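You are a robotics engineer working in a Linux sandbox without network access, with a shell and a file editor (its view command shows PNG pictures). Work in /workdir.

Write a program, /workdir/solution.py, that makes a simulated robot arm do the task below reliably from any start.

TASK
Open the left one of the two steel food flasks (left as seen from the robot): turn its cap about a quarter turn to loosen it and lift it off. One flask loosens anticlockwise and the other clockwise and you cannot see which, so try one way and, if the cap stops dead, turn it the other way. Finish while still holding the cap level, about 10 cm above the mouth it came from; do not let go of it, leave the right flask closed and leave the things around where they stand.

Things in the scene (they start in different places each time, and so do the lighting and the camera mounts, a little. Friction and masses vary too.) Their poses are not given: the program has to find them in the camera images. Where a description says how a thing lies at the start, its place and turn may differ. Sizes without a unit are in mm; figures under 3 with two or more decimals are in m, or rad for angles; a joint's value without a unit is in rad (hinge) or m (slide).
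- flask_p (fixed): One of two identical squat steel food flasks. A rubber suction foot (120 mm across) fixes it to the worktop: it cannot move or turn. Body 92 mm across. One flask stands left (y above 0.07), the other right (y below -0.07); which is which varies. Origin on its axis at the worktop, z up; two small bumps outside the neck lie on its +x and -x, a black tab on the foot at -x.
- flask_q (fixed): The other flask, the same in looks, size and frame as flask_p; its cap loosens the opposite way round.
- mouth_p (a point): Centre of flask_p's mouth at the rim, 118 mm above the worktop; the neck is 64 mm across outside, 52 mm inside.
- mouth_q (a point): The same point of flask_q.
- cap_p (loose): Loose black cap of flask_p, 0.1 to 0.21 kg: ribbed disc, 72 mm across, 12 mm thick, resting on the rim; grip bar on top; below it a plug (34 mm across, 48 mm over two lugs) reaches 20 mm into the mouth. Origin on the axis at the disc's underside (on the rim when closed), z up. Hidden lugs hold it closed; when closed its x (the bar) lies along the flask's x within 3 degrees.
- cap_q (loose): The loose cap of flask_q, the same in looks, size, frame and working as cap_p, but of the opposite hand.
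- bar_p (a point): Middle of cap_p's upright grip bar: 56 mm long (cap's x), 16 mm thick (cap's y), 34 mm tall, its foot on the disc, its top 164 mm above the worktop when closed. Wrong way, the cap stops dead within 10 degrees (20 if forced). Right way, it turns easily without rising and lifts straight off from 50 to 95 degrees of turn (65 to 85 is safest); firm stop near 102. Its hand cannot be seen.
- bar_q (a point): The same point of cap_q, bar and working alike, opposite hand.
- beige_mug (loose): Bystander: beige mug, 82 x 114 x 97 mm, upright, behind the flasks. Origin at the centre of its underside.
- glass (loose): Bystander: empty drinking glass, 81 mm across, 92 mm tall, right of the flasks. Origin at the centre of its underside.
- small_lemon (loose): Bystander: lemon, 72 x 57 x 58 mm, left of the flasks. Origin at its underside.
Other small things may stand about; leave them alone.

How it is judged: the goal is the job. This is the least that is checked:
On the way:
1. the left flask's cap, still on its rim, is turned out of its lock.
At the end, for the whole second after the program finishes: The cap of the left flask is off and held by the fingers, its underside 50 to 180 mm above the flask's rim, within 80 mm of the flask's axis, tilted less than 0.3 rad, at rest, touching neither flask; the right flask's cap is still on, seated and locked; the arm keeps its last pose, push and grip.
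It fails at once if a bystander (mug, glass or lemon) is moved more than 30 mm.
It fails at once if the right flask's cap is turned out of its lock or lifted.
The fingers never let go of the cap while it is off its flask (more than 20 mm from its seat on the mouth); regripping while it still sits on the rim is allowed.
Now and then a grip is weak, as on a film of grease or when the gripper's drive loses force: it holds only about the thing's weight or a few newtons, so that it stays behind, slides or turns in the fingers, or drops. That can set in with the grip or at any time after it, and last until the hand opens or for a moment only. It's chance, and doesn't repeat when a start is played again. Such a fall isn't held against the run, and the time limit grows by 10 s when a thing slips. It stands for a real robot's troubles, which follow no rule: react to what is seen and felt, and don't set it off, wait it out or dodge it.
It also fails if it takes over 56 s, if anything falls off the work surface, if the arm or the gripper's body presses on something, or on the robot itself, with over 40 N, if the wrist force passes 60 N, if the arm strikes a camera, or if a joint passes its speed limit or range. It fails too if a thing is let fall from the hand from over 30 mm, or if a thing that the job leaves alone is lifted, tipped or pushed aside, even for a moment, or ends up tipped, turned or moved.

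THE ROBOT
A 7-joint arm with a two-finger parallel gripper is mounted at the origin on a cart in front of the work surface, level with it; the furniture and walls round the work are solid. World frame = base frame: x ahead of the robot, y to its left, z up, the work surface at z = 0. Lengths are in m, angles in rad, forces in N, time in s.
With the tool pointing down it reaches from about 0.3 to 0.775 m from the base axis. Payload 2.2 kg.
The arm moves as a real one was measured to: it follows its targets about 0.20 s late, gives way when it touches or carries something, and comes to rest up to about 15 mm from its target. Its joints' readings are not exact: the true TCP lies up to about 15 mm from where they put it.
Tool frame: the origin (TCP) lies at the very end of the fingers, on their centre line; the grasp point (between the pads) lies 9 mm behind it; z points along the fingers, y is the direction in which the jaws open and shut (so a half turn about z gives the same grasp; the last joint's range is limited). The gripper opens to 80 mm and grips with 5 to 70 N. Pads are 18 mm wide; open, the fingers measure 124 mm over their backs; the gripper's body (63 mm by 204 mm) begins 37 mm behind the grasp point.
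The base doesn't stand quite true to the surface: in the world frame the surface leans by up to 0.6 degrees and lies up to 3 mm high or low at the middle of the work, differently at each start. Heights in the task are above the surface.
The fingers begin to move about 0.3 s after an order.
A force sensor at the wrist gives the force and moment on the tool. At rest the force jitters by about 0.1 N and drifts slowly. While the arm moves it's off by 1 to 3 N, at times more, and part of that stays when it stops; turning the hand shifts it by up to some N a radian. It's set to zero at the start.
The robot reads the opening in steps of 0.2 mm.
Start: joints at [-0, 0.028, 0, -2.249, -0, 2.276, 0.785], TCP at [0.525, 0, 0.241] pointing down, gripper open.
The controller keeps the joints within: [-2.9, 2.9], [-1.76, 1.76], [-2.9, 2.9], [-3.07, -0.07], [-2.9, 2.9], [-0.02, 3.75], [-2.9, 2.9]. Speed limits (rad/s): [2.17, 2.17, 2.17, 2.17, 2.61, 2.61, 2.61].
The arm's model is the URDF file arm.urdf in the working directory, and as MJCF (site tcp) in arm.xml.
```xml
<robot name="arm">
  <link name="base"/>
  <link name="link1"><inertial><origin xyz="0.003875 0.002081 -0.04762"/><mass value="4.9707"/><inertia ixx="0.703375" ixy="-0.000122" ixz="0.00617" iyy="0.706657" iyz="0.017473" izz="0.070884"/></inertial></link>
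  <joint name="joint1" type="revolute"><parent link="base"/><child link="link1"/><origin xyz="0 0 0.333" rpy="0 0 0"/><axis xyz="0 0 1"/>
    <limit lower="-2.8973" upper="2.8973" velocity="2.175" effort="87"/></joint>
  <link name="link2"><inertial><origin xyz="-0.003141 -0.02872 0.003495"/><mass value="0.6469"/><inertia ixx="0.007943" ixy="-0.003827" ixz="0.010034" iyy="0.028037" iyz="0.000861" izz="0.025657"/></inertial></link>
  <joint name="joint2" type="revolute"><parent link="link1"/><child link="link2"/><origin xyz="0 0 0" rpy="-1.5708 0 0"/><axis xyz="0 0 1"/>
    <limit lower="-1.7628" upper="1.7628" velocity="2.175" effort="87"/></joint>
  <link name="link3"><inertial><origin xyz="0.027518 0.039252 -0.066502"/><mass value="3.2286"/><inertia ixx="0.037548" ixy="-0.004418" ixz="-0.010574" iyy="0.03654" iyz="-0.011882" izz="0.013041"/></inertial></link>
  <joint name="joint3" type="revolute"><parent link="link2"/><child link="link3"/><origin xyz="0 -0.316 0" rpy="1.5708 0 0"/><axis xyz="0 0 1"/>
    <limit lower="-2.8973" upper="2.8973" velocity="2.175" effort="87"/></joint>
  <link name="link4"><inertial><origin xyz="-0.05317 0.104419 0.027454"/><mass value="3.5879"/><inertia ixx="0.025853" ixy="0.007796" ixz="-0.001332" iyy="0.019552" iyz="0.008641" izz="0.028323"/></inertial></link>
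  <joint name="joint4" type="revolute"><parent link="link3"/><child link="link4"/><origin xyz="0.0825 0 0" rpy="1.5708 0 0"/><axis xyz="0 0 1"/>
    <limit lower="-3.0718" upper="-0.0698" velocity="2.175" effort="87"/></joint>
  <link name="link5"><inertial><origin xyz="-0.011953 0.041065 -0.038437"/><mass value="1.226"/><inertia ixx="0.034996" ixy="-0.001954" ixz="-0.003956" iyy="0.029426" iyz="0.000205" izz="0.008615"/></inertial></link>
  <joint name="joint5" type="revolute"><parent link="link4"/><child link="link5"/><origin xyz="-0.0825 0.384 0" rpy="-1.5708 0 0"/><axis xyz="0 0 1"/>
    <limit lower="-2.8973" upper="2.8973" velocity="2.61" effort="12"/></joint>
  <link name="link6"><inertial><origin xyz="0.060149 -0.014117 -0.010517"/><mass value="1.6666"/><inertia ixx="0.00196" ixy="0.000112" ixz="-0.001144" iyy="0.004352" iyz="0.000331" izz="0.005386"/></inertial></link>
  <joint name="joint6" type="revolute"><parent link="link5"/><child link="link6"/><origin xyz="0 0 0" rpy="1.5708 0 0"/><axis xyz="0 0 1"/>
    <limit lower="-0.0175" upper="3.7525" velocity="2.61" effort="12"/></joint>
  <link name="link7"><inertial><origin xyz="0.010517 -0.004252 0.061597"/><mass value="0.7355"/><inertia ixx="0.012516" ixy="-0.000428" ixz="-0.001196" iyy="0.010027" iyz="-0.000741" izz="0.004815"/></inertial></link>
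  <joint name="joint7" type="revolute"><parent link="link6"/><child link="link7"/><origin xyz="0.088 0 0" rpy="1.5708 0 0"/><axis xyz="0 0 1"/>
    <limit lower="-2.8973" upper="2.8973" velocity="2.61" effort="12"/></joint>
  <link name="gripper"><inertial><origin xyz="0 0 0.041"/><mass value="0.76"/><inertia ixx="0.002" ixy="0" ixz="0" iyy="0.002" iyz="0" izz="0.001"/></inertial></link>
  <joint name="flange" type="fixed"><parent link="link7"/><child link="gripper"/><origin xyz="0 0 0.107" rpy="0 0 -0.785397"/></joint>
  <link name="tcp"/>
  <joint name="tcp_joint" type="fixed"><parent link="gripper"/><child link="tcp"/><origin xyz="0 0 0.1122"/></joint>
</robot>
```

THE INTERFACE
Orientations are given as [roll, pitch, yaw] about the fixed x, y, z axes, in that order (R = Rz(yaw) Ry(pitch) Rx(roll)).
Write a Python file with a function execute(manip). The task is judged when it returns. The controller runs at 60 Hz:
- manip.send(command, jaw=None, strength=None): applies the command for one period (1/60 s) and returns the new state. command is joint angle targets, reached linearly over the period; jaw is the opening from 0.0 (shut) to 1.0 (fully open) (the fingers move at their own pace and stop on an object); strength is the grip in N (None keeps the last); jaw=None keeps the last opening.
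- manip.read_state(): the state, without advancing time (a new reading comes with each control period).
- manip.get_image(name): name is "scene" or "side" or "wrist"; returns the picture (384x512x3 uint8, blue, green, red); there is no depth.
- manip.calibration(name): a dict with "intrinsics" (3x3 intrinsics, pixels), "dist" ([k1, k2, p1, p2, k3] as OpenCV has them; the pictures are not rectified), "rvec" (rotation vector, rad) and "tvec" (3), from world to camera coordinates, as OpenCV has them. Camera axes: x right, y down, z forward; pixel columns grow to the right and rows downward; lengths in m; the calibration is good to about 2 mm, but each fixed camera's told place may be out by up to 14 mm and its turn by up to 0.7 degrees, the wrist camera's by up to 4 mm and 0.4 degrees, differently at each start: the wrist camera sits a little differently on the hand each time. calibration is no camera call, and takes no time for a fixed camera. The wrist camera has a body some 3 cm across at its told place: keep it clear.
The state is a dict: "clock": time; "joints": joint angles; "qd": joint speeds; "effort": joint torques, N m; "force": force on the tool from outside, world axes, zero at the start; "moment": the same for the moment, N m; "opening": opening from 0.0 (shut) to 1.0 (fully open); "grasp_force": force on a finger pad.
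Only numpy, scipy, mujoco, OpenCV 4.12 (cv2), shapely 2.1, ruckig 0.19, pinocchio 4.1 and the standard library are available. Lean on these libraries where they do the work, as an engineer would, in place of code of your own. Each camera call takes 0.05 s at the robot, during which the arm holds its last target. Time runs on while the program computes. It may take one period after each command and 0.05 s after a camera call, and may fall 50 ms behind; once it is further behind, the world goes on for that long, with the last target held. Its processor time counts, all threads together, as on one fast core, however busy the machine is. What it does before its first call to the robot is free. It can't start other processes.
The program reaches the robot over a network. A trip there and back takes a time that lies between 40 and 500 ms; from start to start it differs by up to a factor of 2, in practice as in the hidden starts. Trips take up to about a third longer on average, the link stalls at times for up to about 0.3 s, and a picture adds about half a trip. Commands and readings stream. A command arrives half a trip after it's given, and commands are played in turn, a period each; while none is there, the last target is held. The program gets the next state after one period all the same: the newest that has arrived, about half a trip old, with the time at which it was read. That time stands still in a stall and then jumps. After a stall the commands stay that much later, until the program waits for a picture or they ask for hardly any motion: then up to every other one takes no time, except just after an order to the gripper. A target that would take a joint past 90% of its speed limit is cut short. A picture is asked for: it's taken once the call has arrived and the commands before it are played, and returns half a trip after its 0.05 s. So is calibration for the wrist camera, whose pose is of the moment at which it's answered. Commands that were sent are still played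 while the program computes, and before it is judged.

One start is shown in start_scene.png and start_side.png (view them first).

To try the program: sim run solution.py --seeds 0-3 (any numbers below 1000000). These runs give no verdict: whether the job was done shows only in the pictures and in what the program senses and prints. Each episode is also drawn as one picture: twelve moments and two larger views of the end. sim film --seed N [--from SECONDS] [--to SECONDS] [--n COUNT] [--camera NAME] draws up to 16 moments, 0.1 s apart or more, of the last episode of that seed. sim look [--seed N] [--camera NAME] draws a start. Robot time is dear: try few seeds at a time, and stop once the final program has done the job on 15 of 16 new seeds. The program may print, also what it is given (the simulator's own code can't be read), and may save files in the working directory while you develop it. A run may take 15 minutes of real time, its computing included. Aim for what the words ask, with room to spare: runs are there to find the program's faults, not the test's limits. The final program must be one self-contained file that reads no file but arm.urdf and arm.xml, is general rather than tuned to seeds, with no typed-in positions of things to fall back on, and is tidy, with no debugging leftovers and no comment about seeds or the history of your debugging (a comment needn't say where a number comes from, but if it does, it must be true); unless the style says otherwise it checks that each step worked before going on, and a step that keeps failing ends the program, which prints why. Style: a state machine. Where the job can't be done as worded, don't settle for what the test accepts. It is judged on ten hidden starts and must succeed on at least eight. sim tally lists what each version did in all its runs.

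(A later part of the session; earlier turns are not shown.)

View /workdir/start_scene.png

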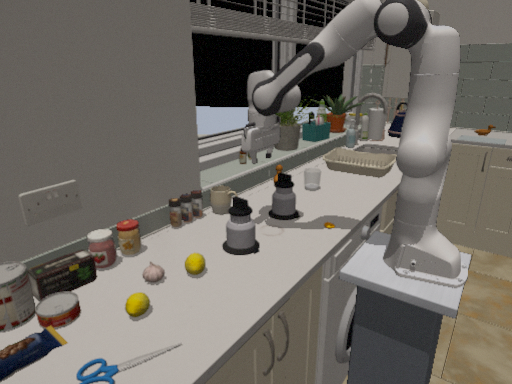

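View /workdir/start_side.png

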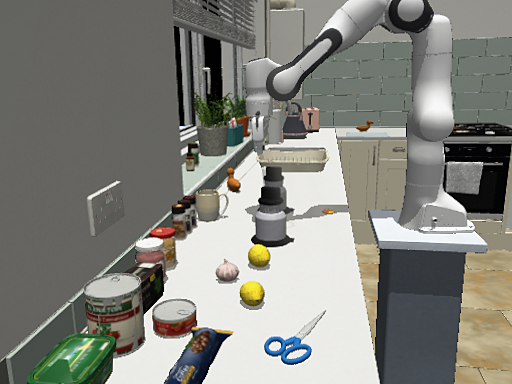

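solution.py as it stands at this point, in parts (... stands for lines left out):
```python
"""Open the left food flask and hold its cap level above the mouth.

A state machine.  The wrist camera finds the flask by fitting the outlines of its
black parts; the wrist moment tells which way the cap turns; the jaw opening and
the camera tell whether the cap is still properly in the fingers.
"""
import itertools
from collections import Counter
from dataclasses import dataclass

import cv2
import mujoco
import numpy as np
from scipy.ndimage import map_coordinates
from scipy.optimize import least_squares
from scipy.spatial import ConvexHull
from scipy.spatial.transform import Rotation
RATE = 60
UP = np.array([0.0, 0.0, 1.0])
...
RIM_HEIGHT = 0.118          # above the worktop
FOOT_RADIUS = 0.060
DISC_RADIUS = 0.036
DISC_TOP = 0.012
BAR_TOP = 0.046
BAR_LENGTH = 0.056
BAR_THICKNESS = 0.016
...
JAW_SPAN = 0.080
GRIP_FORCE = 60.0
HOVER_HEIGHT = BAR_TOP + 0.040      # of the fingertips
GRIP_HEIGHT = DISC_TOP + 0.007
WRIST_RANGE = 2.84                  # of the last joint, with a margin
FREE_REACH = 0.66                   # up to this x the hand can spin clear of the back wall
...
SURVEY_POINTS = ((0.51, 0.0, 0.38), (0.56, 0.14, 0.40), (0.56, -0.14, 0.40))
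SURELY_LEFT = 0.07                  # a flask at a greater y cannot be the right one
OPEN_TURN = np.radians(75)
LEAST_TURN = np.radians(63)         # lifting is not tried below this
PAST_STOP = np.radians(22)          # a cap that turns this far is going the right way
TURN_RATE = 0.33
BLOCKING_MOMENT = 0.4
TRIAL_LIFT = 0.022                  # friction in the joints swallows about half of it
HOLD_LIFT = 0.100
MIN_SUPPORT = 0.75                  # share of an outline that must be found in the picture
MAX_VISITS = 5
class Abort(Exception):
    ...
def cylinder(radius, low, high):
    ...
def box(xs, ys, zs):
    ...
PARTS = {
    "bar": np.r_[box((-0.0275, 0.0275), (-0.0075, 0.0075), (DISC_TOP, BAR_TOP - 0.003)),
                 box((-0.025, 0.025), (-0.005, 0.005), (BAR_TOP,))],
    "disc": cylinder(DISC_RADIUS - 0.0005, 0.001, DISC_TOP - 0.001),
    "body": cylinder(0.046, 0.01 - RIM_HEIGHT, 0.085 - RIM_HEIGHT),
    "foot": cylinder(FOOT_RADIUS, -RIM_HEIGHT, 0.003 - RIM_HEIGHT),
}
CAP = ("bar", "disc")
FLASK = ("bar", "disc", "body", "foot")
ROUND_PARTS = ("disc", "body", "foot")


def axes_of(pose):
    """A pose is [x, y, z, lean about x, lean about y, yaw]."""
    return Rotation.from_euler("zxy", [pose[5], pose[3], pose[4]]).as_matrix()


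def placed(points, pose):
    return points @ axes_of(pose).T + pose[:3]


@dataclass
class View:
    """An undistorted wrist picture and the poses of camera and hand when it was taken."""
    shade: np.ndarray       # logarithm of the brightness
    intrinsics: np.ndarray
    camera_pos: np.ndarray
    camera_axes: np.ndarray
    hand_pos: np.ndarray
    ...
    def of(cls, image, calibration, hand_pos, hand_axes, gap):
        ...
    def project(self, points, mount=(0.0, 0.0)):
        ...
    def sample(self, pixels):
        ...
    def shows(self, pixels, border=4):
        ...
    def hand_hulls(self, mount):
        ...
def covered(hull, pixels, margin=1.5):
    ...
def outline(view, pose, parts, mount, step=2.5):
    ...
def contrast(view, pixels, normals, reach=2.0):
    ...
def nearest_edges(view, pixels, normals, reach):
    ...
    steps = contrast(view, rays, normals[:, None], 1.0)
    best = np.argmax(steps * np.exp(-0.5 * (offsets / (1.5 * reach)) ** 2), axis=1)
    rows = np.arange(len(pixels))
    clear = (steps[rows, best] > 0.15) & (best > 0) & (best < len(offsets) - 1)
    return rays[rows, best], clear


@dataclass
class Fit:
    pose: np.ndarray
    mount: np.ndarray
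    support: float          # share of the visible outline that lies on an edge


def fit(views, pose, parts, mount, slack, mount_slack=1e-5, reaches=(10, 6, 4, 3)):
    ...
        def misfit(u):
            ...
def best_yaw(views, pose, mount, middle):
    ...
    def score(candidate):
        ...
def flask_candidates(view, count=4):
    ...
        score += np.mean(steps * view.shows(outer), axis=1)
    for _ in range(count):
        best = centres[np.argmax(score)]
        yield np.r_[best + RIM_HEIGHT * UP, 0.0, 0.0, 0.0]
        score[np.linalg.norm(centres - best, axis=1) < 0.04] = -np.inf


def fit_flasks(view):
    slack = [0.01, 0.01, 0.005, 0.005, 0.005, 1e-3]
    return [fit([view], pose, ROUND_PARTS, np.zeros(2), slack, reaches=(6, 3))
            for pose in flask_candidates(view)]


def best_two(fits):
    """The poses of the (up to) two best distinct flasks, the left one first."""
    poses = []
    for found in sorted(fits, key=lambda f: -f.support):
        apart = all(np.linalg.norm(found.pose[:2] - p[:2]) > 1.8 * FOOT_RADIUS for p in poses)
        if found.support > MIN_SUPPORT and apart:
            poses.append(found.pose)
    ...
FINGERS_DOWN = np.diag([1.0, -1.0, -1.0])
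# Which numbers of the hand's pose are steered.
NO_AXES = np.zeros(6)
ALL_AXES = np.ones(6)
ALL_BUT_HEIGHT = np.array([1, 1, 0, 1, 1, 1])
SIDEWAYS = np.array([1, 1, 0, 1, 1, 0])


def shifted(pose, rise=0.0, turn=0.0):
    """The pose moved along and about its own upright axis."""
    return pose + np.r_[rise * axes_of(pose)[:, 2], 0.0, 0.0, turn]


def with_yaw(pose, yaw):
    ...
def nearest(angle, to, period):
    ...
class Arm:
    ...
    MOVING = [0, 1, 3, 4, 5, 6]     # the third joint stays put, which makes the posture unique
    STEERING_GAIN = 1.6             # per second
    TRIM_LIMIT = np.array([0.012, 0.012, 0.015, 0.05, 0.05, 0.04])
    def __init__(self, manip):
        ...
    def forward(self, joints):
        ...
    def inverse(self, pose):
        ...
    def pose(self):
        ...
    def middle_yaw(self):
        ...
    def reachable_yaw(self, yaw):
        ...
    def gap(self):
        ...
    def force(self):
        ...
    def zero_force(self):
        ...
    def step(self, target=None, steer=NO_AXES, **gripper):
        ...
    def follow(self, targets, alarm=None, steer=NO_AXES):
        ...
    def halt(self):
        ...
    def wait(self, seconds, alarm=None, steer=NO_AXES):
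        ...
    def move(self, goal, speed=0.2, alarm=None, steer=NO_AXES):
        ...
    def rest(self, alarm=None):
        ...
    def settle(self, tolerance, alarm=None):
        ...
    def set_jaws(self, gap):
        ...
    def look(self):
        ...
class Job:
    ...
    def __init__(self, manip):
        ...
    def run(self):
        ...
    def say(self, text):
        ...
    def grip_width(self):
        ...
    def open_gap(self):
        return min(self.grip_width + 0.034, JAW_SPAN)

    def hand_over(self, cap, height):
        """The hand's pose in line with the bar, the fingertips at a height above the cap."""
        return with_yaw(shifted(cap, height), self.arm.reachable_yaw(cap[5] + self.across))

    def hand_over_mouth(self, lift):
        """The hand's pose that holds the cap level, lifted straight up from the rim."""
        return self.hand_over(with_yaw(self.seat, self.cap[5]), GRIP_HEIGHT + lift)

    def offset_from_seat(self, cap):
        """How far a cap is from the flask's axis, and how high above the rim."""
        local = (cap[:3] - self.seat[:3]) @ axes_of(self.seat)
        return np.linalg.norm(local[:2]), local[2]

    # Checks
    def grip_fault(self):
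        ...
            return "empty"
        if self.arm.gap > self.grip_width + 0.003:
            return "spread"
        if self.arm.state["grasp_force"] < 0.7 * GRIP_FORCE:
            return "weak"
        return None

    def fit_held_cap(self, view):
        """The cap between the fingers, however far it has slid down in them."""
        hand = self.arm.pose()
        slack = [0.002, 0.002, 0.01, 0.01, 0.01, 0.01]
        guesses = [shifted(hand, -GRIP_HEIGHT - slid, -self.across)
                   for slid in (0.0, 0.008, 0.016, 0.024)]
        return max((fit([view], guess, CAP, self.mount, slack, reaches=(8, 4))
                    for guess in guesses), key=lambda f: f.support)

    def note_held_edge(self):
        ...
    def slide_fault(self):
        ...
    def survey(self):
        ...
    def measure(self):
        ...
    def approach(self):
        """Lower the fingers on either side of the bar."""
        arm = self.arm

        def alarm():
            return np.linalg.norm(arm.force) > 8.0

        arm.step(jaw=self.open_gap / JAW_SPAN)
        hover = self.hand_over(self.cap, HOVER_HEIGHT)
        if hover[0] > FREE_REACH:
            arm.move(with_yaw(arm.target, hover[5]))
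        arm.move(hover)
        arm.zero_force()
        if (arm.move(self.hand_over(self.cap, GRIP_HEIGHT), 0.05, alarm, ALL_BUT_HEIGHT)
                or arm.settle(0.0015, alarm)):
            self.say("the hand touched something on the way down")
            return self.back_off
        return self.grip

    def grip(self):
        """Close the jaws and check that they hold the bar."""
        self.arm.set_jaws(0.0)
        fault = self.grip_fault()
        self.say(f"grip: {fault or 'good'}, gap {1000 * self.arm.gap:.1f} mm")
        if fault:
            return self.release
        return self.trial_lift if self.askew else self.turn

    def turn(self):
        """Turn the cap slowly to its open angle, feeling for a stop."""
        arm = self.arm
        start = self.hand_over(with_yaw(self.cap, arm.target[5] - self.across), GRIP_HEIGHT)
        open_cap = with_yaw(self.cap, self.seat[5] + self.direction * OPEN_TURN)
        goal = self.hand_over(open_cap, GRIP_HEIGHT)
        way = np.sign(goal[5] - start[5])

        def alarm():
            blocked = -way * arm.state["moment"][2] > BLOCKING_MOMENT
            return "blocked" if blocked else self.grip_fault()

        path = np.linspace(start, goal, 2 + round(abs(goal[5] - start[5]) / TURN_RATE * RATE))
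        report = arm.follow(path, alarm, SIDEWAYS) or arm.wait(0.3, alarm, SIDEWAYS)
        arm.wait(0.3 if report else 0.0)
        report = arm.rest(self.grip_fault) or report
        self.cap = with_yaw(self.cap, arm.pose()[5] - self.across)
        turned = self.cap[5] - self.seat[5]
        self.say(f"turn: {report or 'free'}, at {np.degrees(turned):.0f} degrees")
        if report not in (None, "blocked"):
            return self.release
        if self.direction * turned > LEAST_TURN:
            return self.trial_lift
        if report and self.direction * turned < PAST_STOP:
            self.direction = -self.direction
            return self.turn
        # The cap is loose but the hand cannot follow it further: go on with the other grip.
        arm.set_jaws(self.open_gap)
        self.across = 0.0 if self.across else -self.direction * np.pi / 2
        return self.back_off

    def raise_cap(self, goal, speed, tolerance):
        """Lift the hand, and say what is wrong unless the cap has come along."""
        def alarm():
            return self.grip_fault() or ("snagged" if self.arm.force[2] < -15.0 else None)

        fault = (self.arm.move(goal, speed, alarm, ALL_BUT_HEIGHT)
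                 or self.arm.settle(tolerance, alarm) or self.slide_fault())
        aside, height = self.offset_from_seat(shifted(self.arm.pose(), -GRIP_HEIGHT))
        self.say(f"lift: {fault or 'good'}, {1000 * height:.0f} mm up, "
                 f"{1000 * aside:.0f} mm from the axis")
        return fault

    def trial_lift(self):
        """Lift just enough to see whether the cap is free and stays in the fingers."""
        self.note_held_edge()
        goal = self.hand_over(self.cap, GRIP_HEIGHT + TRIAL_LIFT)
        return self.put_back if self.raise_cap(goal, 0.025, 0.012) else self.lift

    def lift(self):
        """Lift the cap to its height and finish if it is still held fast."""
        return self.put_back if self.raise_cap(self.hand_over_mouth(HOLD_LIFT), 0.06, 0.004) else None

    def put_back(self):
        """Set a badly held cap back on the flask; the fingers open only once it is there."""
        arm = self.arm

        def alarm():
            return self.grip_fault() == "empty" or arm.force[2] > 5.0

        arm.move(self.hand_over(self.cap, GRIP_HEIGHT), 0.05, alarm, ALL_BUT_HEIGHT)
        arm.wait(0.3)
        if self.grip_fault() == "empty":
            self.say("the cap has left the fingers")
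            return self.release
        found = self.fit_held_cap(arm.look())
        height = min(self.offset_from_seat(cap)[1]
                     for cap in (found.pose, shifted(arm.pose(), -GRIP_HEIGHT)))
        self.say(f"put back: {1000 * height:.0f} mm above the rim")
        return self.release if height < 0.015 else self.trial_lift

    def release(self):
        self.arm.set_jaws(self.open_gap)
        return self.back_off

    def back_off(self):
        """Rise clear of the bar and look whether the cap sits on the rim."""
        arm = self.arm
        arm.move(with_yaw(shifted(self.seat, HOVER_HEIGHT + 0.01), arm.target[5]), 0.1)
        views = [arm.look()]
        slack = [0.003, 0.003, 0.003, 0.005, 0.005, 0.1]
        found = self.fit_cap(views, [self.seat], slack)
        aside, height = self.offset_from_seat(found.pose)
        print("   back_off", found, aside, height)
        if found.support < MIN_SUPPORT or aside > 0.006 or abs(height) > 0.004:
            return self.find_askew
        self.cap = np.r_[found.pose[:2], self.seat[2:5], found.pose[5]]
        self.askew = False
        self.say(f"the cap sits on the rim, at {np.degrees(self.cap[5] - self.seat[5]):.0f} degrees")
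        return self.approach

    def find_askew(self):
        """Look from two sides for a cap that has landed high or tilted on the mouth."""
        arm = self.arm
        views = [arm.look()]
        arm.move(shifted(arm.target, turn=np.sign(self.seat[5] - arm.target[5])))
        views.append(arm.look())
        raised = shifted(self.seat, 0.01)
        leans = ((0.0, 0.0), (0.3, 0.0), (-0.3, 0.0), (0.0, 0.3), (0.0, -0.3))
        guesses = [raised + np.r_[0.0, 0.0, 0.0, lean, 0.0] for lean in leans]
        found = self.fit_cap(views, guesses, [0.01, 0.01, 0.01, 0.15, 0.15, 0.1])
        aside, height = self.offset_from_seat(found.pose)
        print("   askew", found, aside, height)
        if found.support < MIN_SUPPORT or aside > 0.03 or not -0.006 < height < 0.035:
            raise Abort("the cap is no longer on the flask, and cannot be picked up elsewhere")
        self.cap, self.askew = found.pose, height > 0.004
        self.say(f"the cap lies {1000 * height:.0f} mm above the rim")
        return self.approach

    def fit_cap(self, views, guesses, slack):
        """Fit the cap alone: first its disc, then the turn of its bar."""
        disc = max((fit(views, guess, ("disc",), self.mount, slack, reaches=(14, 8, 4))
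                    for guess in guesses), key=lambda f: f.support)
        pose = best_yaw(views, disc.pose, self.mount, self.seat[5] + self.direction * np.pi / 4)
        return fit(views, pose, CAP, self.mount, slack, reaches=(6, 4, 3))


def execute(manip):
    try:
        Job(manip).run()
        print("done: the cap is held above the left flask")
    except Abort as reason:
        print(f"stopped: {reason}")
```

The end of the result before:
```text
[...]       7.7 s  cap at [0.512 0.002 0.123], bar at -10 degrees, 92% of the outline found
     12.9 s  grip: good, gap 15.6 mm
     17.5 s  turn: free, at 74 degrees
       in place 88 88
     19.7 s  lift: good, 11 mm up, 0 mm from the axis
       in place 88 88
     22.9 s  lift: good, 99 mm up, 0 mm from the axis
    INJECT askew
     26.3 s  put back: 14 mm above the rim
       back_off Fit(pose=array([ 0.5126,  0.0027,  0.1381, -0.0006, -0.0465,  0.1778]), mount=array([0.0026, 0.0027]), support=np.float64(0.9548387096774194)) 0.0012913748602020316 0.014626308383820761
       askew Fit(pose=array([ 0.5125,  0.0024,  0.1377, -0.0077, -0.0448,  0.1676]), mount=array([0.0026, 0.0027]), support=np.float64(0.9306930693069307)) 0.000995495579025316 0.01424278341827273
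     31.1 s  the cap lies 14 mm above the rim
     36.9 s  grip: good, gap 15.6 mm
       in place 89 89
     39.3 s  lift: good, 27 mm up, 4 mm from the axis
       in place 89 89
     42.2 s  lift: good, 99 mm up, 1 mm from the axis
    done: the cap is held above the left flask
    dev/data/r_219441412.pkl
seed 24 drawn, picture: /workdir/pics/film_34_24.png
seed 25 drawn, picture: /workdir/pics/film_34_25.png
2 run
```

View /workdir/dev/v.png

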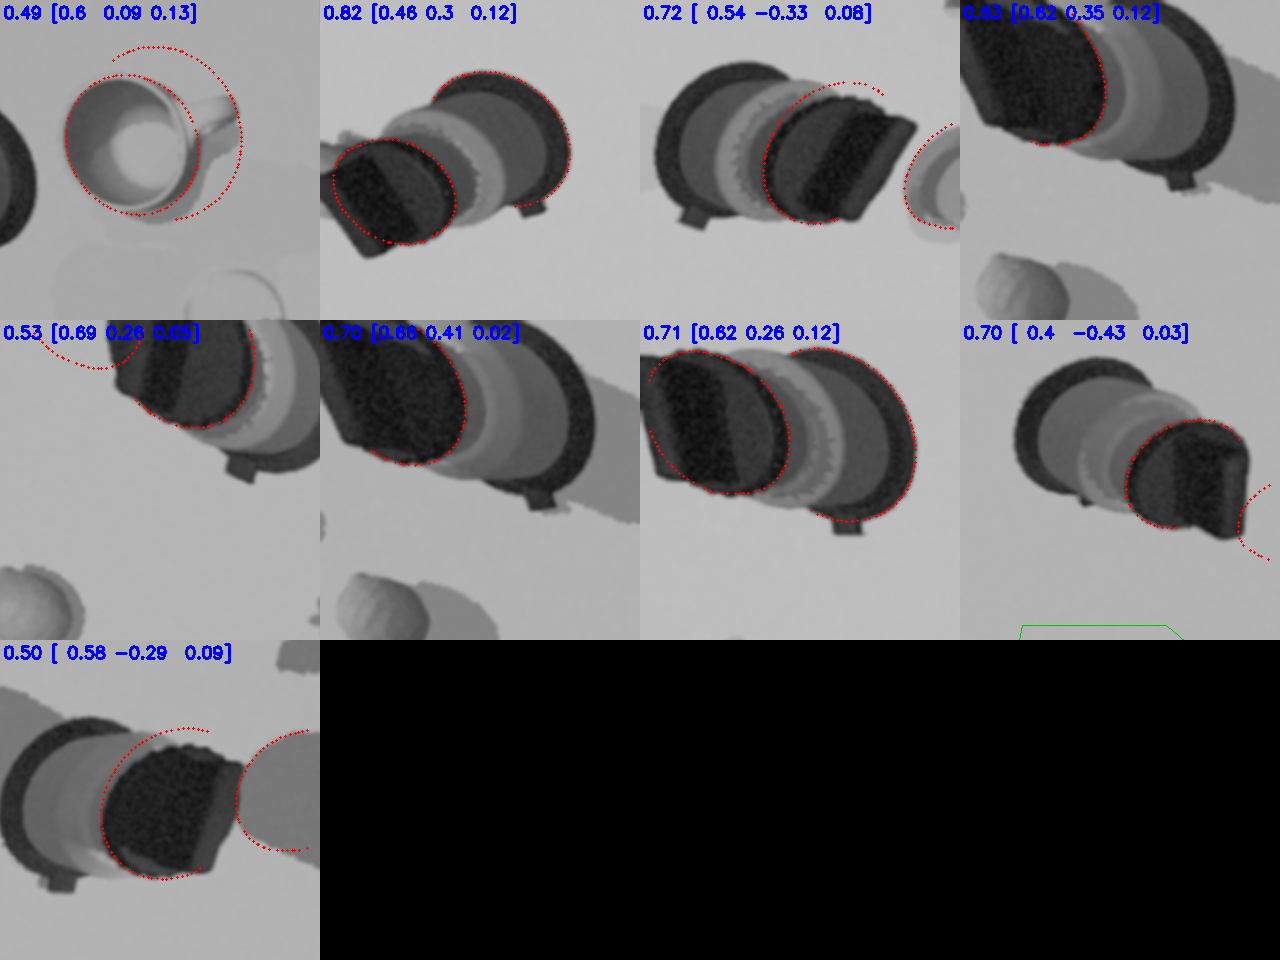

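```bash
cd /workdir; python3 - <<'EOF'
import re
s=open('solution.py').read()
def rep(a,b):
    global s
    assert s.count(a)==1,a
    s=s.replace(a,b)
s=re.sub(r' *print\("   .*\n','',s)
rep('''def fit_flasks(view):
    slack = [0.01, 0.01, 0.005, 0.005, 0.005, 1e-3]
    return [fit([view], pose, ROUND_PARTS, np.zeros(2), slack, reaches=(6, 3))
            for pose in flask_candidates(view)]
''','''def fit_flasks(view):
    """Fits of the candidates that stand on the worktop and have their cap in the picture."""
    slack = [0.01, 0.01, 0.005, 0.005, 0.005, 1e-3]
    fits = [fit([view], pose, ROUND_PARTS, np.zeros(2), slack, reaches=(6, 3))
            for pose in flask_candidates(view)]
    return [found for found in fits if abs(found.pose[2] - RIM_HEIGHT) < 0.025
            and view.shows(view.project(found.pose[:3]))]
''')
rep("height < 0.015 else","height < 0.017 else")
rep('''        return self.put_back if self.raise_cap(goal, 0.025, 0.012) else self.lift
''','''        fault = self.raise_cap(goal, speed=0.025, tolerance=0.012)
        return self.put_back if fault else self.lift
''')
rep('''        return self.put_back if self.raise_cap(self.hand_over_mouth(HOLD_LIFT), 0.06, 0.004) else None
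''','''        level_cap = with_yaw(self.seat, self.cap[5])
        goal = self.hand_over(level_cap, GRIP_HEIGHT + HOLD_LIFT)
        fault = self.raise_cap(goal, speed=0.06, tolerance=0.004)
        return self.put_back if fault else None
''')
a=s.index('    def hand_over_mouth'); b=s.index('    def offset_from_seat'); s=s[:a]+s[b:]
rep('''        arm.wait(0.3 if report else 0.0)
''','''        if report:
            arm.wait(0.3)
''')
rep('''        self.say(f"the cap sits on the rim, at {np.degrees(self.cap[5] - self.seat[5]):.0f} degrees")
''','''        turned = self.cap[5] - self.seat[5]
        self.say(f"the cap sits on the rim, at {np.degrees(turned):.0f} degrees")
''')
rep('''    def release(self):
''','''    def release(self):
        """Open the jaws; the cap is on its flask or already out of them."""
''')
rep('''        if hover[0] > FREE_REACH:
''','''        if hover[0] > FREE_REACH:   # turn the hand before it nears the wall
''')
rep("the cap is no longer on the flask, and cannot be picked up elsewhere","the cap has fallen off the mouth or lies where it cannot be gripped")
# pose helpers belong together, ahead of their first use
a=s.index('def shifted'); b=s.index('class Arm'); helpers=s[a:b]; s=s[:a]+s[b:]
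a=s.index('def axes_of'); b=s.index('@dataclass\nclass View'); first=s[a:b]; s=s[:a]+s[b:]
line='# '+'-'*75
rep(line+' vision\n',line+' poses\n\n'+first+helpers+line+' vision\n')
# helpers of the states go with the checks
a=s.index('    def fit_cap(self'); b=s.index('\ndef execute'); m=s[a:b]; s=s[:a]+s[b:]
a=s.index('    def raise_cap'); b=s.index('    def trial_lift'); m2=s[a:b]; s=s[:a]+s[b:]
rep('    def fit_held_cap',m+'    def fit_held_cap'); rep('    # States\n',m2+'    # States\n')
rep('''the camera tell whether the cap is still properly in the fingers.
''','''the camera tell whether the cap is still properly in the fingers.

    survey > measure > approach > grip > turn > trial_lift > lift
    after a fault: put_back > release > back_off (> find_askew) > approach
''')
rep("the jaw opening and\nthe camera","the jaws and\nthe camera")
open('solution.py','w').write(s)
EOF
cat solution.py; awk 'length>100' solution.py; python3 -m pyflakes solution.py 2>&1 | head
```

```text
"""Open the left food flask and hold its cap level above the mouth.

A state machine.  The wrist camera finds the flask by fitting the outlines of its
black parts; the wrist moment tells which way the cap turns; the jaws and
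the camera tell whether the cap is still properly in the fingers.

    survey > measure > approach > grip > turn > trial_lift > lift
    after a fault: put_back > release > back_off (> find_askew) > approach
"""
import itertools
from collections import Counter
from dataclasses import dataclass

import cv2
import mujoco
import numpy as np
from scipy.ndimage import map_coordinates
from scipy.optimize import least_squares
from scipy.spatial import ConvexHull
from scipy.spatial.transform import Rotation

RATE = 60
UP = np.array([0.0, 0.0, 1.0])

# The flask and its cap; heights are from the rim unless said otherwise.
RIM_HEIGHT = 0.118          # above the worktop
FOOT_RADIUS = 0.060
DISC_RADIUS = 0.036
DISC_TOP = 0.012
BAR_TOP = 0.046
BAR_LENGTH = 0.056
BAR_THICKNESS = 0.016

# The hand and how it holds the cap.
JAW_SPAN = 0.080
GRIP_FORCE = 60.0
HOVER_HEIGHT = BAR_TOP + 0.040      # of the fingertips
GRIP_HEIGHT = DISC_TOP + 0.007
WRIST_RANGE = 2.84                  # of the last joint, with a margin
FREE_REACH = 0.66                   # up to this x the hand can spin clear of the back wall

# The job.
SURVEY_POINTS = ((0.51, 0.0, 0.38), (0.56, 0.14, 0.40), (0.56, -0.14, 0.40))
SURELY_LEFT = 0.07                  # a flask at a greater y cannot be the right one
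OPEN_TURN = np.radians(75)
LEAST_TURN = np.radians(63)         # lifting is not tried below this
PAST_STOP = np.radians(22)          # a cap that turns this far is going the right way
TURN_RATE = 0.33
BLOCKING_MOMENT = 0.4
TRIAL_LIFT = 0.022                  # friction in the joints swallows about half of it
HOLD_LIFT = 0.100
MIN_SUPPORT = 0.75                  # share of an outline that must be found in the picture
MAX_VISITS = 5


class Abort(Exception):
    """The job cannot go on."""


# --------------------------------------------------------------------------- poses

def axes_of(pose):
    """A pose is [x, y, z, lean about x, lean about y, yaw]."""
    return Rotation.from_euler("zxy", [pose[5], pose[3], pose[4]]).as_matrix()


def placed(points, pose):
    return points @ axes_of(pose).T + pose[:3]


def shifted(pose, rise=0.0, turn=0.0):
    """The pose moved along and about its own upright axis."""
    return pose + np.r_[rise * axes_of(pose)[:, 2], 0.0, 0.0, turn]


def with_yaw(pose, yaw):
    return np.r_[pose[:5], yaw]


def nearest(angle, to, period):
    return angle + period * np.round((to - angle) / period)


# --------------------------------------------------------------------------- vision

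def cylinder(radius, low, high):
    angles = np.linspace(0, 2 * np.pi, 40, endpoint=False)
    return np.array([[radius * np.cos(a), radius * np.sin(a), z]
                     for z in (low, high) for a in angles])


def box(xs, ys, zs):
    return np.array(list(itertools.product(xs, ys, zs)), float)


# Convex parts in the frame of the seated cap.
PARTS = {
    "bar": np.r_[box((-0.0275, 0.0275), (-0.0075, 0.0075), (DISC_TOP, BAR_TOP - 0.003)),
                 box((-0.025, 0.025), (-0.005, 0.005), (BAR_TOP,))],
    "disc": cylinder(DISC_RADIUS - 0.0005, 0.001, DISC_TOP - 0.001),
    "body": cylinder(0.046, 0.01 - RIM_HEIGHT, 0.085 - RIM_HEIGHT),
    "foot": cylinder(FOOT_RADIUS, -RIM_HEIGHT, 0.003 - RIM_HEIGHT),
}
CAP = ("bar", "disc")
FLASK = ("bar", "disc", "body", "foot")
ROUND_PARTS = ("disc", "body", "foot")


@dataclass
class View:
    """An undistorted wrist picture and the poses of camera and hand when it was taken."""
    shade: np.ndarray       # logarithm of the brightness
    intrinsics: np.ndarray
    camera_pos: np.ndarray
    camera_axes: np.ndarray
    hand_pos: np.ndarray
    hand_axes: np.ndarray
    gap: float

    @classmethod
    def of(cls, image, calibration, hand_pos, hand_axes, gap):
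        intrinsics = np.asarray(calibration["intrinsics"], float)
        image = cv2.undistort(image, intrinsics, np.asarray(calibration["dist"], float))
        grey = cv2.GaussianBlur(image.astype(np.float32).mean(axis=2), (0, 0), 0.8)
        axes = cv2.Rodrigues(np.asarray(calibration["rvec"], float))[0].T
        return cls(np.log(grey + 25.0), intrinsics, -axes @ np.ravel(calibration["tvec"]),
                   axes, hand_pos, hand_axes, gap)

    def project(self, points, mount=(0.0, 0.0)):
        """Pixels of world points; mount is the camera's shift in the hand's x and y."""
        local = (points - self.camera_pos - self.hand_axes[:, :2] @ mount) @ self.camera_axes
        depth = np.maximum(local[..., 2:], 1e-3)
        return local[..., :2] / depth * np.diag(self.intrinsics)[:2] + self.intrinsics[:2, 2]

    def sample(self, pixels):
        return map_coordinates(self.shade, [pixels[..., 1], pixels[..., 0]],
                               order=1, mode="nearest")

    def shows(self, pixels, border=4):
        height, width = self.shade.shape
        return np.all((pixels > border) & (pixels < [width - border, height - border]), axis=-1)

    def hand_hulls(self, mount):
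        """What the fingers and the gripper's body hide, with a margin."""
        half = self.gap / 2
        solids = [box((-0.013, 0.013), (side * (half - 0.003), side * (half + 0.026)),
                      (-0.047, 0.003)) for side in (-1, 1)]
        solids.append(box((-0.022, 0.022), (-0.1, 0.1), (-0.06, -0.044)))
        return [ConvexHull(self.project(s @ self.hand_axes.T + self.hand_pos, mount))
                for s in solids]


def covered(hull, pixels, margin=1.5):
    return (pixels @ hull.equations[:, :2].T + hull.equations[:, 2]).max(axis=1) < margin


def outline(view, pose, parts, mount, step=2.5):
    """Visible outline of the black parts: model points, their pixels and outward normals."""
    hulls = {name: ConvexHull(view.project(placed(PARTS[name], pose), mount)) for name in parts}
    hand = view.hand_hulls(mount)
    found = []
    for name, hull in hulls.items():
        if name == "body":
            continue
        first, second = hull.simplices.T
        lengths = np.linalg.norm(hull.points[second] - hull.points[first], axis=1)
        ends = np.cumsum(lengths)
        along = np.arange(step / 2, ends[-1], step)
        edge = np.searchsorted(ends, along)
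        share = ((ends[edge] - along) / lengths[edge])[:, None]
        points = PARTS[name][first[edge]] * share + PARTS[name][second[edge]] * (1 - share)
        pixels = view.project(placed(points, pose), mount)
        visible = view.shows(pixels)
        hiding = [h for other, h in hulls.items()
                  if other != name and (name not in CAP or other in CAP)]
        for other in hiding + hand:
            visible &= ~covered(other, pixels)
        found.append((points[visible], pixels[visible], hull.equations[edge[visible], :2]))
    return [np.concatenate(column) for column in zip(*found)]


def contrast(view, pixels, normals, reach=2.0):
    return view.sample(pixels + reach * normals) - view.sample(pixels - reach * normals)


def nearest_edges(view, pixels, normals, reach):
    """The dark-to-bright step along each normal, and whether there is a clear one."""
    offsets = np.arange(-reach, reach + 0.1, 0.25)
    rays = pixels[:, None] + offsets[:, None] * normals[:, None]
    steps = contrast(view, rays, normals[:, None], 1.0)
    best = np.argmax(steps * np.exp(-0.5 * (offsets / (1.5 * reach)) ** 2), axis=1)
    rows = np.arange(len(pixels))
    clear = (steps[rows, best] > 0.15) & (best > 0) & (best < len(offsets) - 1)
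    return rays[rows, best], clear


@dataclass
class Fit:
    pose: np.ndarray
    mount: np.ndarray
    support: float          # share of the visible outline that lies on an edge


def fit(views, pose, parts, mount, slack, mount_slack=1e-5, reaches=(10, 6, 4, 3)):
    """Fit the outlines to the views; slack says how far each number may be from its guess."""
    guess = np.r_[pose, mount]
    scale = np.r_[slack, mount_slack, mount_slack]
    estimate = guess
    for reach in reaches:
        matches, total = [], 0
        for view in views:
            points, pixels, normals = outline(view, estimate[:6], parts, estimate[6:])
            edges, clear = nearest_edges(view, pixels, normals, reach)
            matches.append((view, points[clear], edges[clear], normals[clear]))
            total += len(points)

        def misfit(u):
            x = guess + u * scale
            return np.concatenate([np.sum((v.project(placed(p, x[:6]), x[6:]) - e) * n, axis=1)
                                   for v, p, e, n in matches] + [u])

        result = least_squares(misfit, (estimate - guess) / scale, loss="cauchy",
                               f_scale=reach / 3, x_scale="jac", max_nfev=8)
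        estimate = guess + result.x * scale
    on_edge = np.sum(np.abs(result.fun[:-len(guess)]) < 1.5)
    return Fit(estimate[:6], estimate[6:], on_edge / max(total, 60))


def best_yaw(views, pose, mount, middle):
    """The cap's pose at the yaw, within a right angle of middle, that best explains its edges."""
    def score(candidate):
        total = 0.0
        for view in views:
            _, pixels, normals = outline(view, candidate, CAP, mount)
            total += np.sum(np.minimum(contrast(view, pixels, normals), 0.7) - 0.3)
        return total

    yaws = middle + np.radians(np.arange(-88, 90, 4))
    return max((with_yaw(pose, yaw) for yaw in yaws), key=score)


def flask_candidates(view, count=4):
    """Places within reach where a dark foot and a dark disc above it show best."""
    xs, ys = np.arange(0.28, 0.76, 0.005), np.arange(-0.42, 0.42, 0.005)
    centres = np.stack(np.meshgrid(xs, ys, [0.0]), axis=-1).reshape(-1, 3)
    angles = np.linspace(0, 2 * np.pi, 16, endpoint=False)
    ring = np.c_[np.cos(angles), np.sin(angles), np.zeros_like(angles)]
    score = np.zeros(len(centres))
    for radius, height in ((FOOT_RADIUS, 0.002), (DISC_RADIUS, RIM_HEIGHT + DISC_TOP / 2)):
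        inner, outer = (view.project(centres[:, None] + height * UP + (radius + d) * ring)
                        for d in (-0.006, 0.006))
        steps = np.clip(view.sample(outer) - view.sample(inner), -0.7, 0.7)
        score += np.mean(steps * view.shows(outer), axis=1)
    for _ in range(count):
        best = centres[np.argmax(score)]
        yield np.r_[best + RIM_HEIGHT * UP, 0.0, 0.0, 0.0]
        score[np.linalg.norm(centres - best, axis=1) < 0.04] = -np.inf


def fit_flasks(view):
    """Fits of the candidates that stand on the worktop and have their cap in the picture."""
    slack = [0.01, 0.01, 0.005, 0.005, 0.005, 1e-3]
    fits = [fit([view], pose, ROUND_PARTS, np.zeros(2), slack, reaches=(6, 3))
            for pose in flask_candidates(view)]
    return [found for found in fits if abs(found.pose[2] - RIM_HEIGHT) < 0.025
            and view.shows(view.project(found.pose[:3]))]


def best_two(fits):
    """The poses of the (up to) two best distinct flasks, the left one first."""
    poses = []
    for found in sorted(fits, key=lambda f: -f.support):
        apart = all(np.linalg.norm(found.pose[:2] - p[:2]) > 1.8 * FOOT_RADIUS for p in poses)
        if found.support > MIN_SUPPORT and apart:
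            poses.append(found.pose)
    return sorted(poses[:2], key=lambda p: -p[1])


# --------------------------------------------------------------------------- motion

FINGERS_DOWN = np.diag([1.0, -1.0, -1.0])

# Which numbers of the hand's pose are steered.
NO_AXES = np.zeros(6)
ALL_AXES = np.ones(6)
ALL_BUT_HEIGHT = np.array([1, 1, 0, 1, 1, 1])
SIDEWAYS = np.array([1, 1, 0, 1, 1, 0])


class Arm:
    """Moves the hand between poses.  A hand with the pose of a cap points down its axis.

    Moves take an alarm: a function that returns a report when the move must stop.
    They return that report, or None.
    """

    MOVING = [0, 1, 3, 4, 5, 6]     # the third joint stays put, which makes the posture unique
    STEERING_GAIN = 1.6             # per second
    TRIM_LIMIT = np.array([0.012, 0.012, 0.015, 0.05, 0.05, 0.04])

    def __init__(self, manip):
        self.manip = manip
        self.model = mujoco.MjModel.from_xml_path("arm.xml")
        self.data = mujoco.MjData(self.model)
        self.state = manip.read_state()
        self.joints = np.array(self.state["joints"], float)
        self.free_force = np.zeros(3)
        self.trim = np.zeros(6)     # added to the target against friction and sag
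        self.target = np.zeros(6)
        self.target = self.pose()

    def forward(self, joints):
        self.data.qpos[:] = joints
        mujoco.mj_kinematics(self.model, self.data)
        return self.data.site_xpos[0].copy(), self.data.site_xmat[0].reshape(3, 3).copy()

    def inverse(self, pose):
        goal_axes = axes_of(pose) @ FINGERS_DOWN
        joints, jacobian = self.joints.copy(), np.zeros((6, 7))
        for _ in range(30):
            pos, axes = self.forward(joints)
            error = np.r_[pose[:3] - pos, Rotation.from_matrix(goal_axes @ axes.T).as_rotvec()]
            if np.abs(error).max() < 2e-5:
                return joints
            mujoco.mj_comPos(self.model, self.data)
            mujoco.mj_jacSite(self.model, self.data, jacobian[:3], jacobian[3:], 0)
            joints[self.MOVING] += np.linalg.solve(jacobian[:, self.MOVING], error)
        raise Abort(f"the point {pose[:3].round(3)} is out of reach")

    def pose(self):
        """The hand's pose as the joints read it."""
        pos, axes = self.forward(self.state["joints"])
        yaw, *lean = Rotation.from_matrix(axes @ FINGERS_DOWN).as_euler("zxy")
        return np.r_[pos, lean, nearest(yaw, self.target[5], 2 * np.pi)]

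    def middle_yaw(self):
        """The hand's yaw with the last joint in the middle of its range."""
        return self.target[5] + self.trim[5] + self.joints[6]

    def reachable_yaw(self, yaw):
        middle = self.middle_yaw()
        return np.clip(yaw, middle - WRIST_RANGE, middle + WRIST_RANGE)

    @property
    def gap(self):
        return self.state["opening"] * JAW_SPAN

    @property
    def force(self):
        return self.state["force"] - self.free_force

    def zero_force(self):
        self.free_force = np.array(self.state["force"])

    def step(self, target=None, steer=NO_AXES, **gripper):
        """One control period; the steered axes' errors are integrated into the trim."""
        if target is not None:
            self.target = target
        change = steer * (self.target - self.pose()) * self.STEERING_GAIN / RATE
        if change[:2] @ self.force[:2] < -2.0 * np.linalg.norm(change[:2]):
            change[:2] = 0.0        # do not steer against something that pushes back
        self.trim = np.clip(self.trim + change, -self.TRIM_LIMIT, self.TRIM_LIMIT)
        self.joints = self.inverse(self.target + self.trim)
        self.state = self.manip.send(self.joints, **gripper)

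    def follow(self, targets, alarm=None, steer=NO_AXES):
        for target in targets:
            self.step(target, steer)
            if alarm and (report := alarm()):
                self.halt()
                return report
        return None

    def halt(self):
        """Take the target back to where the hand is, so that it stops pushing."""
        start, here = self.target + self.trim, self.pose()
        self.trim = np.zeros(6)
        self.follow(np.linspace(start, here, RATE // 6))

    def wait(self, seconds, alarm=None, steer=NO_AXES):
        return self.follow([self.target] * round(seconds * RATE), alarm, steer)

    def move(self, goal, speed=0.2, alarm=None, steer=NO_AXES):
        """Go straight to the goal and come to rest."""
        start = self.target
        seconds = 0.3 + max(np.linalg.norm(goal[:3] - start[:3]) / speed,
                            np.linalg.norm(goal[3:5] - start[3:5]) / 0.4,
                            abs(goal[5] - start[5]) / 1.3)
        u = np.linspace(0, 1, round(seconds * RATE))[:, None]
        return (self.follow(start + (goal - start) * u * u * (3 - 2 * u), alarm, steer)
                or self.wait(0.3, alarm, steer) or self.rest(alarm))

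    def rest(self, alarm=None):
        for _ in range(20):
            report = self.wait(0.05, alarm)
            if report or np.abs(self.state["qd"]).max() < 0.015:
                break
        return report

    def settle(self, tolerance, alarm=None):
        """Steer until the readings put the hand on its target."""
        for _ in range(15):
            if np.linalg.norm((self.pose() - self.target)[:3]) < tolerance:
                break
            if report := self.wait(0.1, alarm, ALL_AXES):
                return report
        return self.rest(alarm)

    def set_jaws(self, gap):
        """Order the jaws to a gap and wait until they have stopped."""
        self.step(jaw=gap / JAW_SPAN, strength=GRIP_FORCE)
        start = self.gap
        for _ in range(12):
            before, clock = self.gap, self.state["clock"]
            self.wait(0.15)
            fresh = self.state["clock"] > clock + 0.08      # readings freeze when the link stalls
            if fresh and abs(self.gap - start) > 0.002 and abs(self.gap - before) < 0.0005:
                break

    def look(self):
        image = self.manip.get_image("wrist")
        calibration = self.manip.calibration("wrist")
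        self.step()
        return View.of(image, calibration, *self.forward(self.state["joints"]), self.gap)


# --------------------------------------------------------------------------- the job

class Job:
    """Each state is a method that does one step, checks it and returns the next state."""

    def __init__(self, manip):
        self.arm = Arm(manip)
        self.visits = Counter()
        self.mount = np.zeros(2)    # the wrist camera's shift from its told place
        self.seat = None            # pose of the closed cap
        self.cap = None             # pose of the cap when it was last seen or turned
        self.askew = False          # the cap lies on the mouth, but not down on the rim
        self.direction = 1          # the way to loosen: 1 is anticlockwise
        self.across = 0.0           # hand's yaw less the cap's: a right angle grips the bar's ends
        self.held_edge = None       # pixels and normals of the cap's edge before it is lifted

    def run(self):
        state = self.survey
        while state:
            self.visits[state] += 1
            if self.visits[state] > MAX_VISITS:
                raise Abort(f"the step '{state.__name__}' keeps failing")
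            state = state()

    def say(self, text):
        print(f"{self.arm.state['clock']:5.1f} s  {text}")

    # Geometry of the grip

    @property
    def grip_width(self):
        return BAR_LENGTH if self.across else BAR_THICKNESS

    @property
    def open_gap(self):
        return min(self.grip_width + 0.034, JAW_SPAN)

    def hand_over(self, cap, height):
        """The hand's pose in line with the bar, the fingertips at a height above the cap."""
        return with_yaw(shifted(cap, height), self.arm.reachable_yaw(cap[5] + self.across))

    def offset_from_seat(self, cap):
        """How far a cap is from the flask's axis, and how high above the rim."""
        local = (cap[:3] - self.seat[:3]) @ axes_of(self.seat)
        return np.linalg.norm(local[:2]), local[2]

    # Checks

    def grip_fault(self):
        if self.arm.gap < self.grip_width - 0.004:
            return "empty"
        if self.arm.gap > self.grip_width + 0.003:
            return "spread"
        if self.arm.state["grasp_force"] < 0.7 * GRIP_FORCE:
            return "weak"
        return None

    def fit_cap(self, views, guesses, slack):
        """Fit the cap alone: first its disc, then the turn of its bar."""
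        disc = max((fit(views, guess, ("disc",), self.mount, slack, reaches=(14, 8, 4))
                    for guess in guesses), key=lambda f: f.support)
        pose = best_yaw(views, disc.pose, self.mount, self.seat[5] + self.direction * np.pi / 4)
        return fit(views, pose, CAP, self.mount, slack, reaches=(6, 4, 3))

    def fit_held_cap(self, view):
        """The cap between the fingers, however far it has slid down in them."""
        hand = self.arm.pose()
        slack = [0.002, 0.002, 0.01, 0.01, 0.01, 0.01]
        guesses = [shifted(hand, -GRIP_HEIGHT - slid, -self.across)
                   for slid in (0.0, 0.008, 0.016, 0.024)]
        return max((fit([view], guess, CAP, self.mount, slack, reaches=(8, 4))
                    for guess in guesses), key=lambda f: f.support)

    def note_held_edge(self):
        view = self.arm.look()
        _, pixels, normals = outline(view, self.fit_held_cap(view).pose, CAP, self.mount)
        edges, clear = nearest_edges(view, pixels, normals, 3)
        self.held_edge = edges[clear], normals[clear]

    def slide_fault(self):
        """The camera is on the hand, so a cap that is held fast keeps its place in the picture."""
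        pixels, normals = self.held_edge
        edges, clear = nearest_edges(self.arm.look(), pixels, normals, 5)
        in_place = clear & (np.linalg.norm(edges - pixels, axis=1) < 2.0)
        return self.grip_fault() or (None if in_place.sum() > 0.65 * len(pixels) else "sliding")

    def raise_cap(self, goal, speed, tolerance):
        """Lift the hand, and say what is wrong unless the cap has come along."""
        def alarm():
            return self.grip_fault() or ("snagged" if self.arm.force[2] < -15.0 else None)

        fault = (self.arm.move(goal, speed, alarm, ALL_BUT_HEIGHT)
                 or self.arm.settle(tolerance, alarm) or self.slide_fault())
        aside, height = self.offset_from_seat(shifted(self.arm.pose(), -GRIP_HEIGHT))
        self.say(f"lift: {fault or 'good'}, {1000 * height:.0f} mm up, "
                 f"{1000 * aside:.0f} mm from the axis")
        return fault

    # States

    def survey(self):
        """Find both flasks from above and choose the left one."""
        fits = []
        for point in SURVEY_POINTS:
            self.arm.move(np.r_[point, 0.0, 0.0, 0.0])
            fits += fit_flasks(self.arm.look())
            flasks = best_two(fits)
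            if len(flasks) == 2:
                break
        if not flasks or (len(flasks) == 1 and flasks[0][1] < SURELY_LEFT):
            raise Abort("the left flask cannot be made out")
        self.cap = flasks[0]
        self.say("flasks at " + " and ".join(str(pose[:2].round(3)) for pose in flasks))
        return self.measure

    def measure(self):
        """Turn the camera round the cap to find its pose and the camera's own shift."""
        x, y, z = self.cap[:3]
        views = []
        for yaw in (-1.0, 0.0, 1.0):
            self.arm.move(np.array([min(x, FREE_REACH), y, z + HOVER_HEIGHT, 0.0, 0.0, yaw]))
            views.append(self.arm.look())
        slack = [0.01, 0.01, 0.01, 0.02, 0.02, 0.1]
        found = fit(views, self.cap, ROUND_PARTS, self.mount, slack, 0.004, reaches=(14, 8, 4))
        pose = best_yaw(views, found.pose, found.mount, 0.0)
        found = fit(views, pose, FLASK, found.mount, slack, 0.004, reaches=(5, 3))
        self.say(f"cap at {found.pose[:3].round(3)}, bar at {np.degrees(found.pose[5]):.0f} "
                 f"degrees, {found.support:.0%} of the outline found")
        if found.support < MIN_SUPPORT:
            return self.survey
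        # Of the two grips half a turn apart, take the one that lets the wrist turn either way.
        yaw = nearest(found.pose[5], self.arm.middle_yaw(), np.pi)
        self.seat = self.cap = with_yaw(found.pose, yaw)
        self.mount = found.mount
        return self.approach

    def approach(self):
        """Lower the fingers on either side of the bar."""
        arm = self.arm

        def alarm():
            return np.linalg.norm(arm.force) > 8.0

        arm.step(jaw=self.open_gap / JAW_SPAN)
        hover = self.hand_over(self.cap, HOVER_HEIGHT)
        if hover[0] > FREE_REACH:   # turn the hand before it nears the wall
            arm.move(with_yaw(arm.target, hover[5]))
        arm.move(hover)
        arm.zero_force()
        if (arm.move(self.hand_over(self.cap, GRIP_HEIGHT), 0.05, alarm, ALL_BUT_HEIGHT)
                or arm.settle(0.0015, alarm)):
            self.say("the hand touched something on the way down")
            return self.back_off
        return self.grip

    def grip(self):
        """Close the jaws and check that they hold the bar."""
        self.arm.set_jaws(0.0)
        fault = self.grip_fault()
        self.say(f"grip: {fault or 'good'}, gap {1000 * self.arm.gap:.1f} mm")
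        if fault:
            return self.release
        return self.trial_lift if self.askew else self.turn

    def turn(self):
        """Turn the cap slowly to its open angle, feeling for a stop."""
        arm = self.arm
        start = self.hand_over(with_yaw(self.cap, arm.target[5] - self.across), GRIP_HEIGHT)
        open_cap = with_yaw(self.cap, self.seat[5] + self.direction * OPEN_TURN)
        goal = self.hand_over(open_cap, GRIP_HEIGHT)
        way = np.sign(goal[5] - start[5])

        def alarm():
            blocked = -way * arm.state["moment"][2] > BLOCKING_MOMENT
            return "blocked" if blocked else self.grip_fault()

        path = np.linspace(start, goal, 2 + round(abs(goal[5] - start[5]) / TURN_RATE * RATE))
        report = arm.follow(path, alarm, SIDEWAYS) or arm.wait(0.3, alarm, SIDEWAYS)
        if report:
            arm.wait(0.3)
        report = arm.rest(self.grip_fault) or report
        self.cap = with_yaw(self.cap, arm.pose()[5] - self.across)
        turned = self.cap[5] - self.seat[5]
        self.say(f"turn: {report or 'free'}, at {np.degrees(turned):.0f} degrees")
        if report not in (None, "blocked"):
            return self.release
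        if self.direction * turned > LEAST_TURN:
            return self.trial_lift
        if report and self.direction * turned < PAST_STOP:
            self.direction = -self.direction
            return self.turn
        # The cap is loose but the hand cannot follow it further: go on with the other grip.
        arm.set_jaws(self.open_gap)
        self.across = 0.0 if self.across else -self.direction * np.pi / 2
        return self.back_off

    def trial_lift(self):
        """Lift just enough to see whether the cap is free and stays in the fingers."""
        self.note_held_edge()
        goal = self.hand_over(self.cap, GRIP_HEIGHT + TRIAL_LIFT)
        fault = self.raise_cap(goal, speed=0.025, tolerance=0.012)
        return self.put_back if fault else self.lift

    def lift(self):
        """Lift the cap to its height and finish if it is still held fast."""
        level_cap = with_yaw(self.seat, self.cap[5])
        goal = self.hand_over(level_cap, GRIP_HEIGHT + HOLD_LIFT)
        fault = self.raise_cap(goal, speed=0.06, tolerance=0.004)
        return self.put_back if fault else None

    def put_back(self):
        """Set a badly held cap back on the flask; the fingers open only once it is there."""
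        arm = self.arm

        def alarm():
            return self.grip_fault() == "empty" or arm.force[2] > 5.0

        arm.move(self.hand_over(self.cap, GRIP_HEIGHT), 0.05, alarm, ALL_BUT_HEIGHT)
        arm.wait(0.3)
        if self.grip_fault() == "empty":
            self.say("the cap has left the fingers")
            return self.release
        found = self.fit_held_cap(arm.look())
        height = min(self.offset_from_seat(cap)[1]
                     for cap in (found.pose, shifted(arm.pose(), -GRIP_HEIGHT)))
        self.say(f"put back: {1000 * height:.0f} mm above the rim")
        return self.release if height < 0.017 else self.trial_lift

    def release(self):
        """Open the jaws; the cap is on its flask or already out of them."""
        self.arm.set_jaws(self.open_gap)
        return self.back_off

    def back_off(self):
        """Rise clear of the bar and look whether the cap sits on the rim."""
        arm = self.arm
        arm.move(with_yaw(shifted(self.seat, HOVER_HEIGHT + 0.01), arm.target[5]), 0.1)
        views = [arm.look()]
        slack = [0.003, 0.003, 0.003, 0.005, 0.005, 0.1]
        found = self.fit_cap(views, [self.seat], slack)
        aside, height = self.offset_from_seat(found.pose)
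        if found.support < MIN_SUPPORT or aside > 0.006 or abs(height) > 0.004:
            return self.find_askew
        self.cap = np.r_[found.pose[:2], self.seat[2:5], found.pose[5]]
        self.askew = False
        turned = self.cap[5] - self.seat[5]
        self.say(f"the cap sits on the rim, at {np.degrees(turned):.0f} degrees")
        return self.approach

    def find_askew(self):
        """Look from two sides for a cap that has landed high or tilted on the mouth."""
        arm = self.arm
        views = [arm.look()]
        arm.move(shifted(arm.target, turn=np.sign(self.seat[5] - arm.target[5])))
        views.append(arm.look())
        raised = shifted(self.seat, 0.01)
        leans = ((0.0, 0.0), (0.3, 0.0), (-0.3, 0.0), (0.0, 0.3), (0.0, -0.3))
        guesses = [raised + np.r_[0.0, 0.0, 0.0, lean, 0.0] for lean in leans]
        found = self.fit_cap(views, guesses, [0.01, 0.01, 0.01, 0.15, 0.15, 0.1])
        aside, height = self.offset_from_seat(found.pose)
        if found.support < MIN_SUPPORT or aside > 0.03 or not -0.006 < height < 0.035:
            raise Abort("the cap has fallen off the mouth or lies where it cannot be gripped")
        self.cap, self.askew = found.pose, height > 0.004
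        self.say(f"the cap lies {1000 * height:.0f} mm above the rim")
        return self.approach


def execute(manip):
    try:
        Job(manip).run()
        print("done: the cap is held above the left flask")
    except Abort as reason:
        print(f"stopped: {reason}")
```

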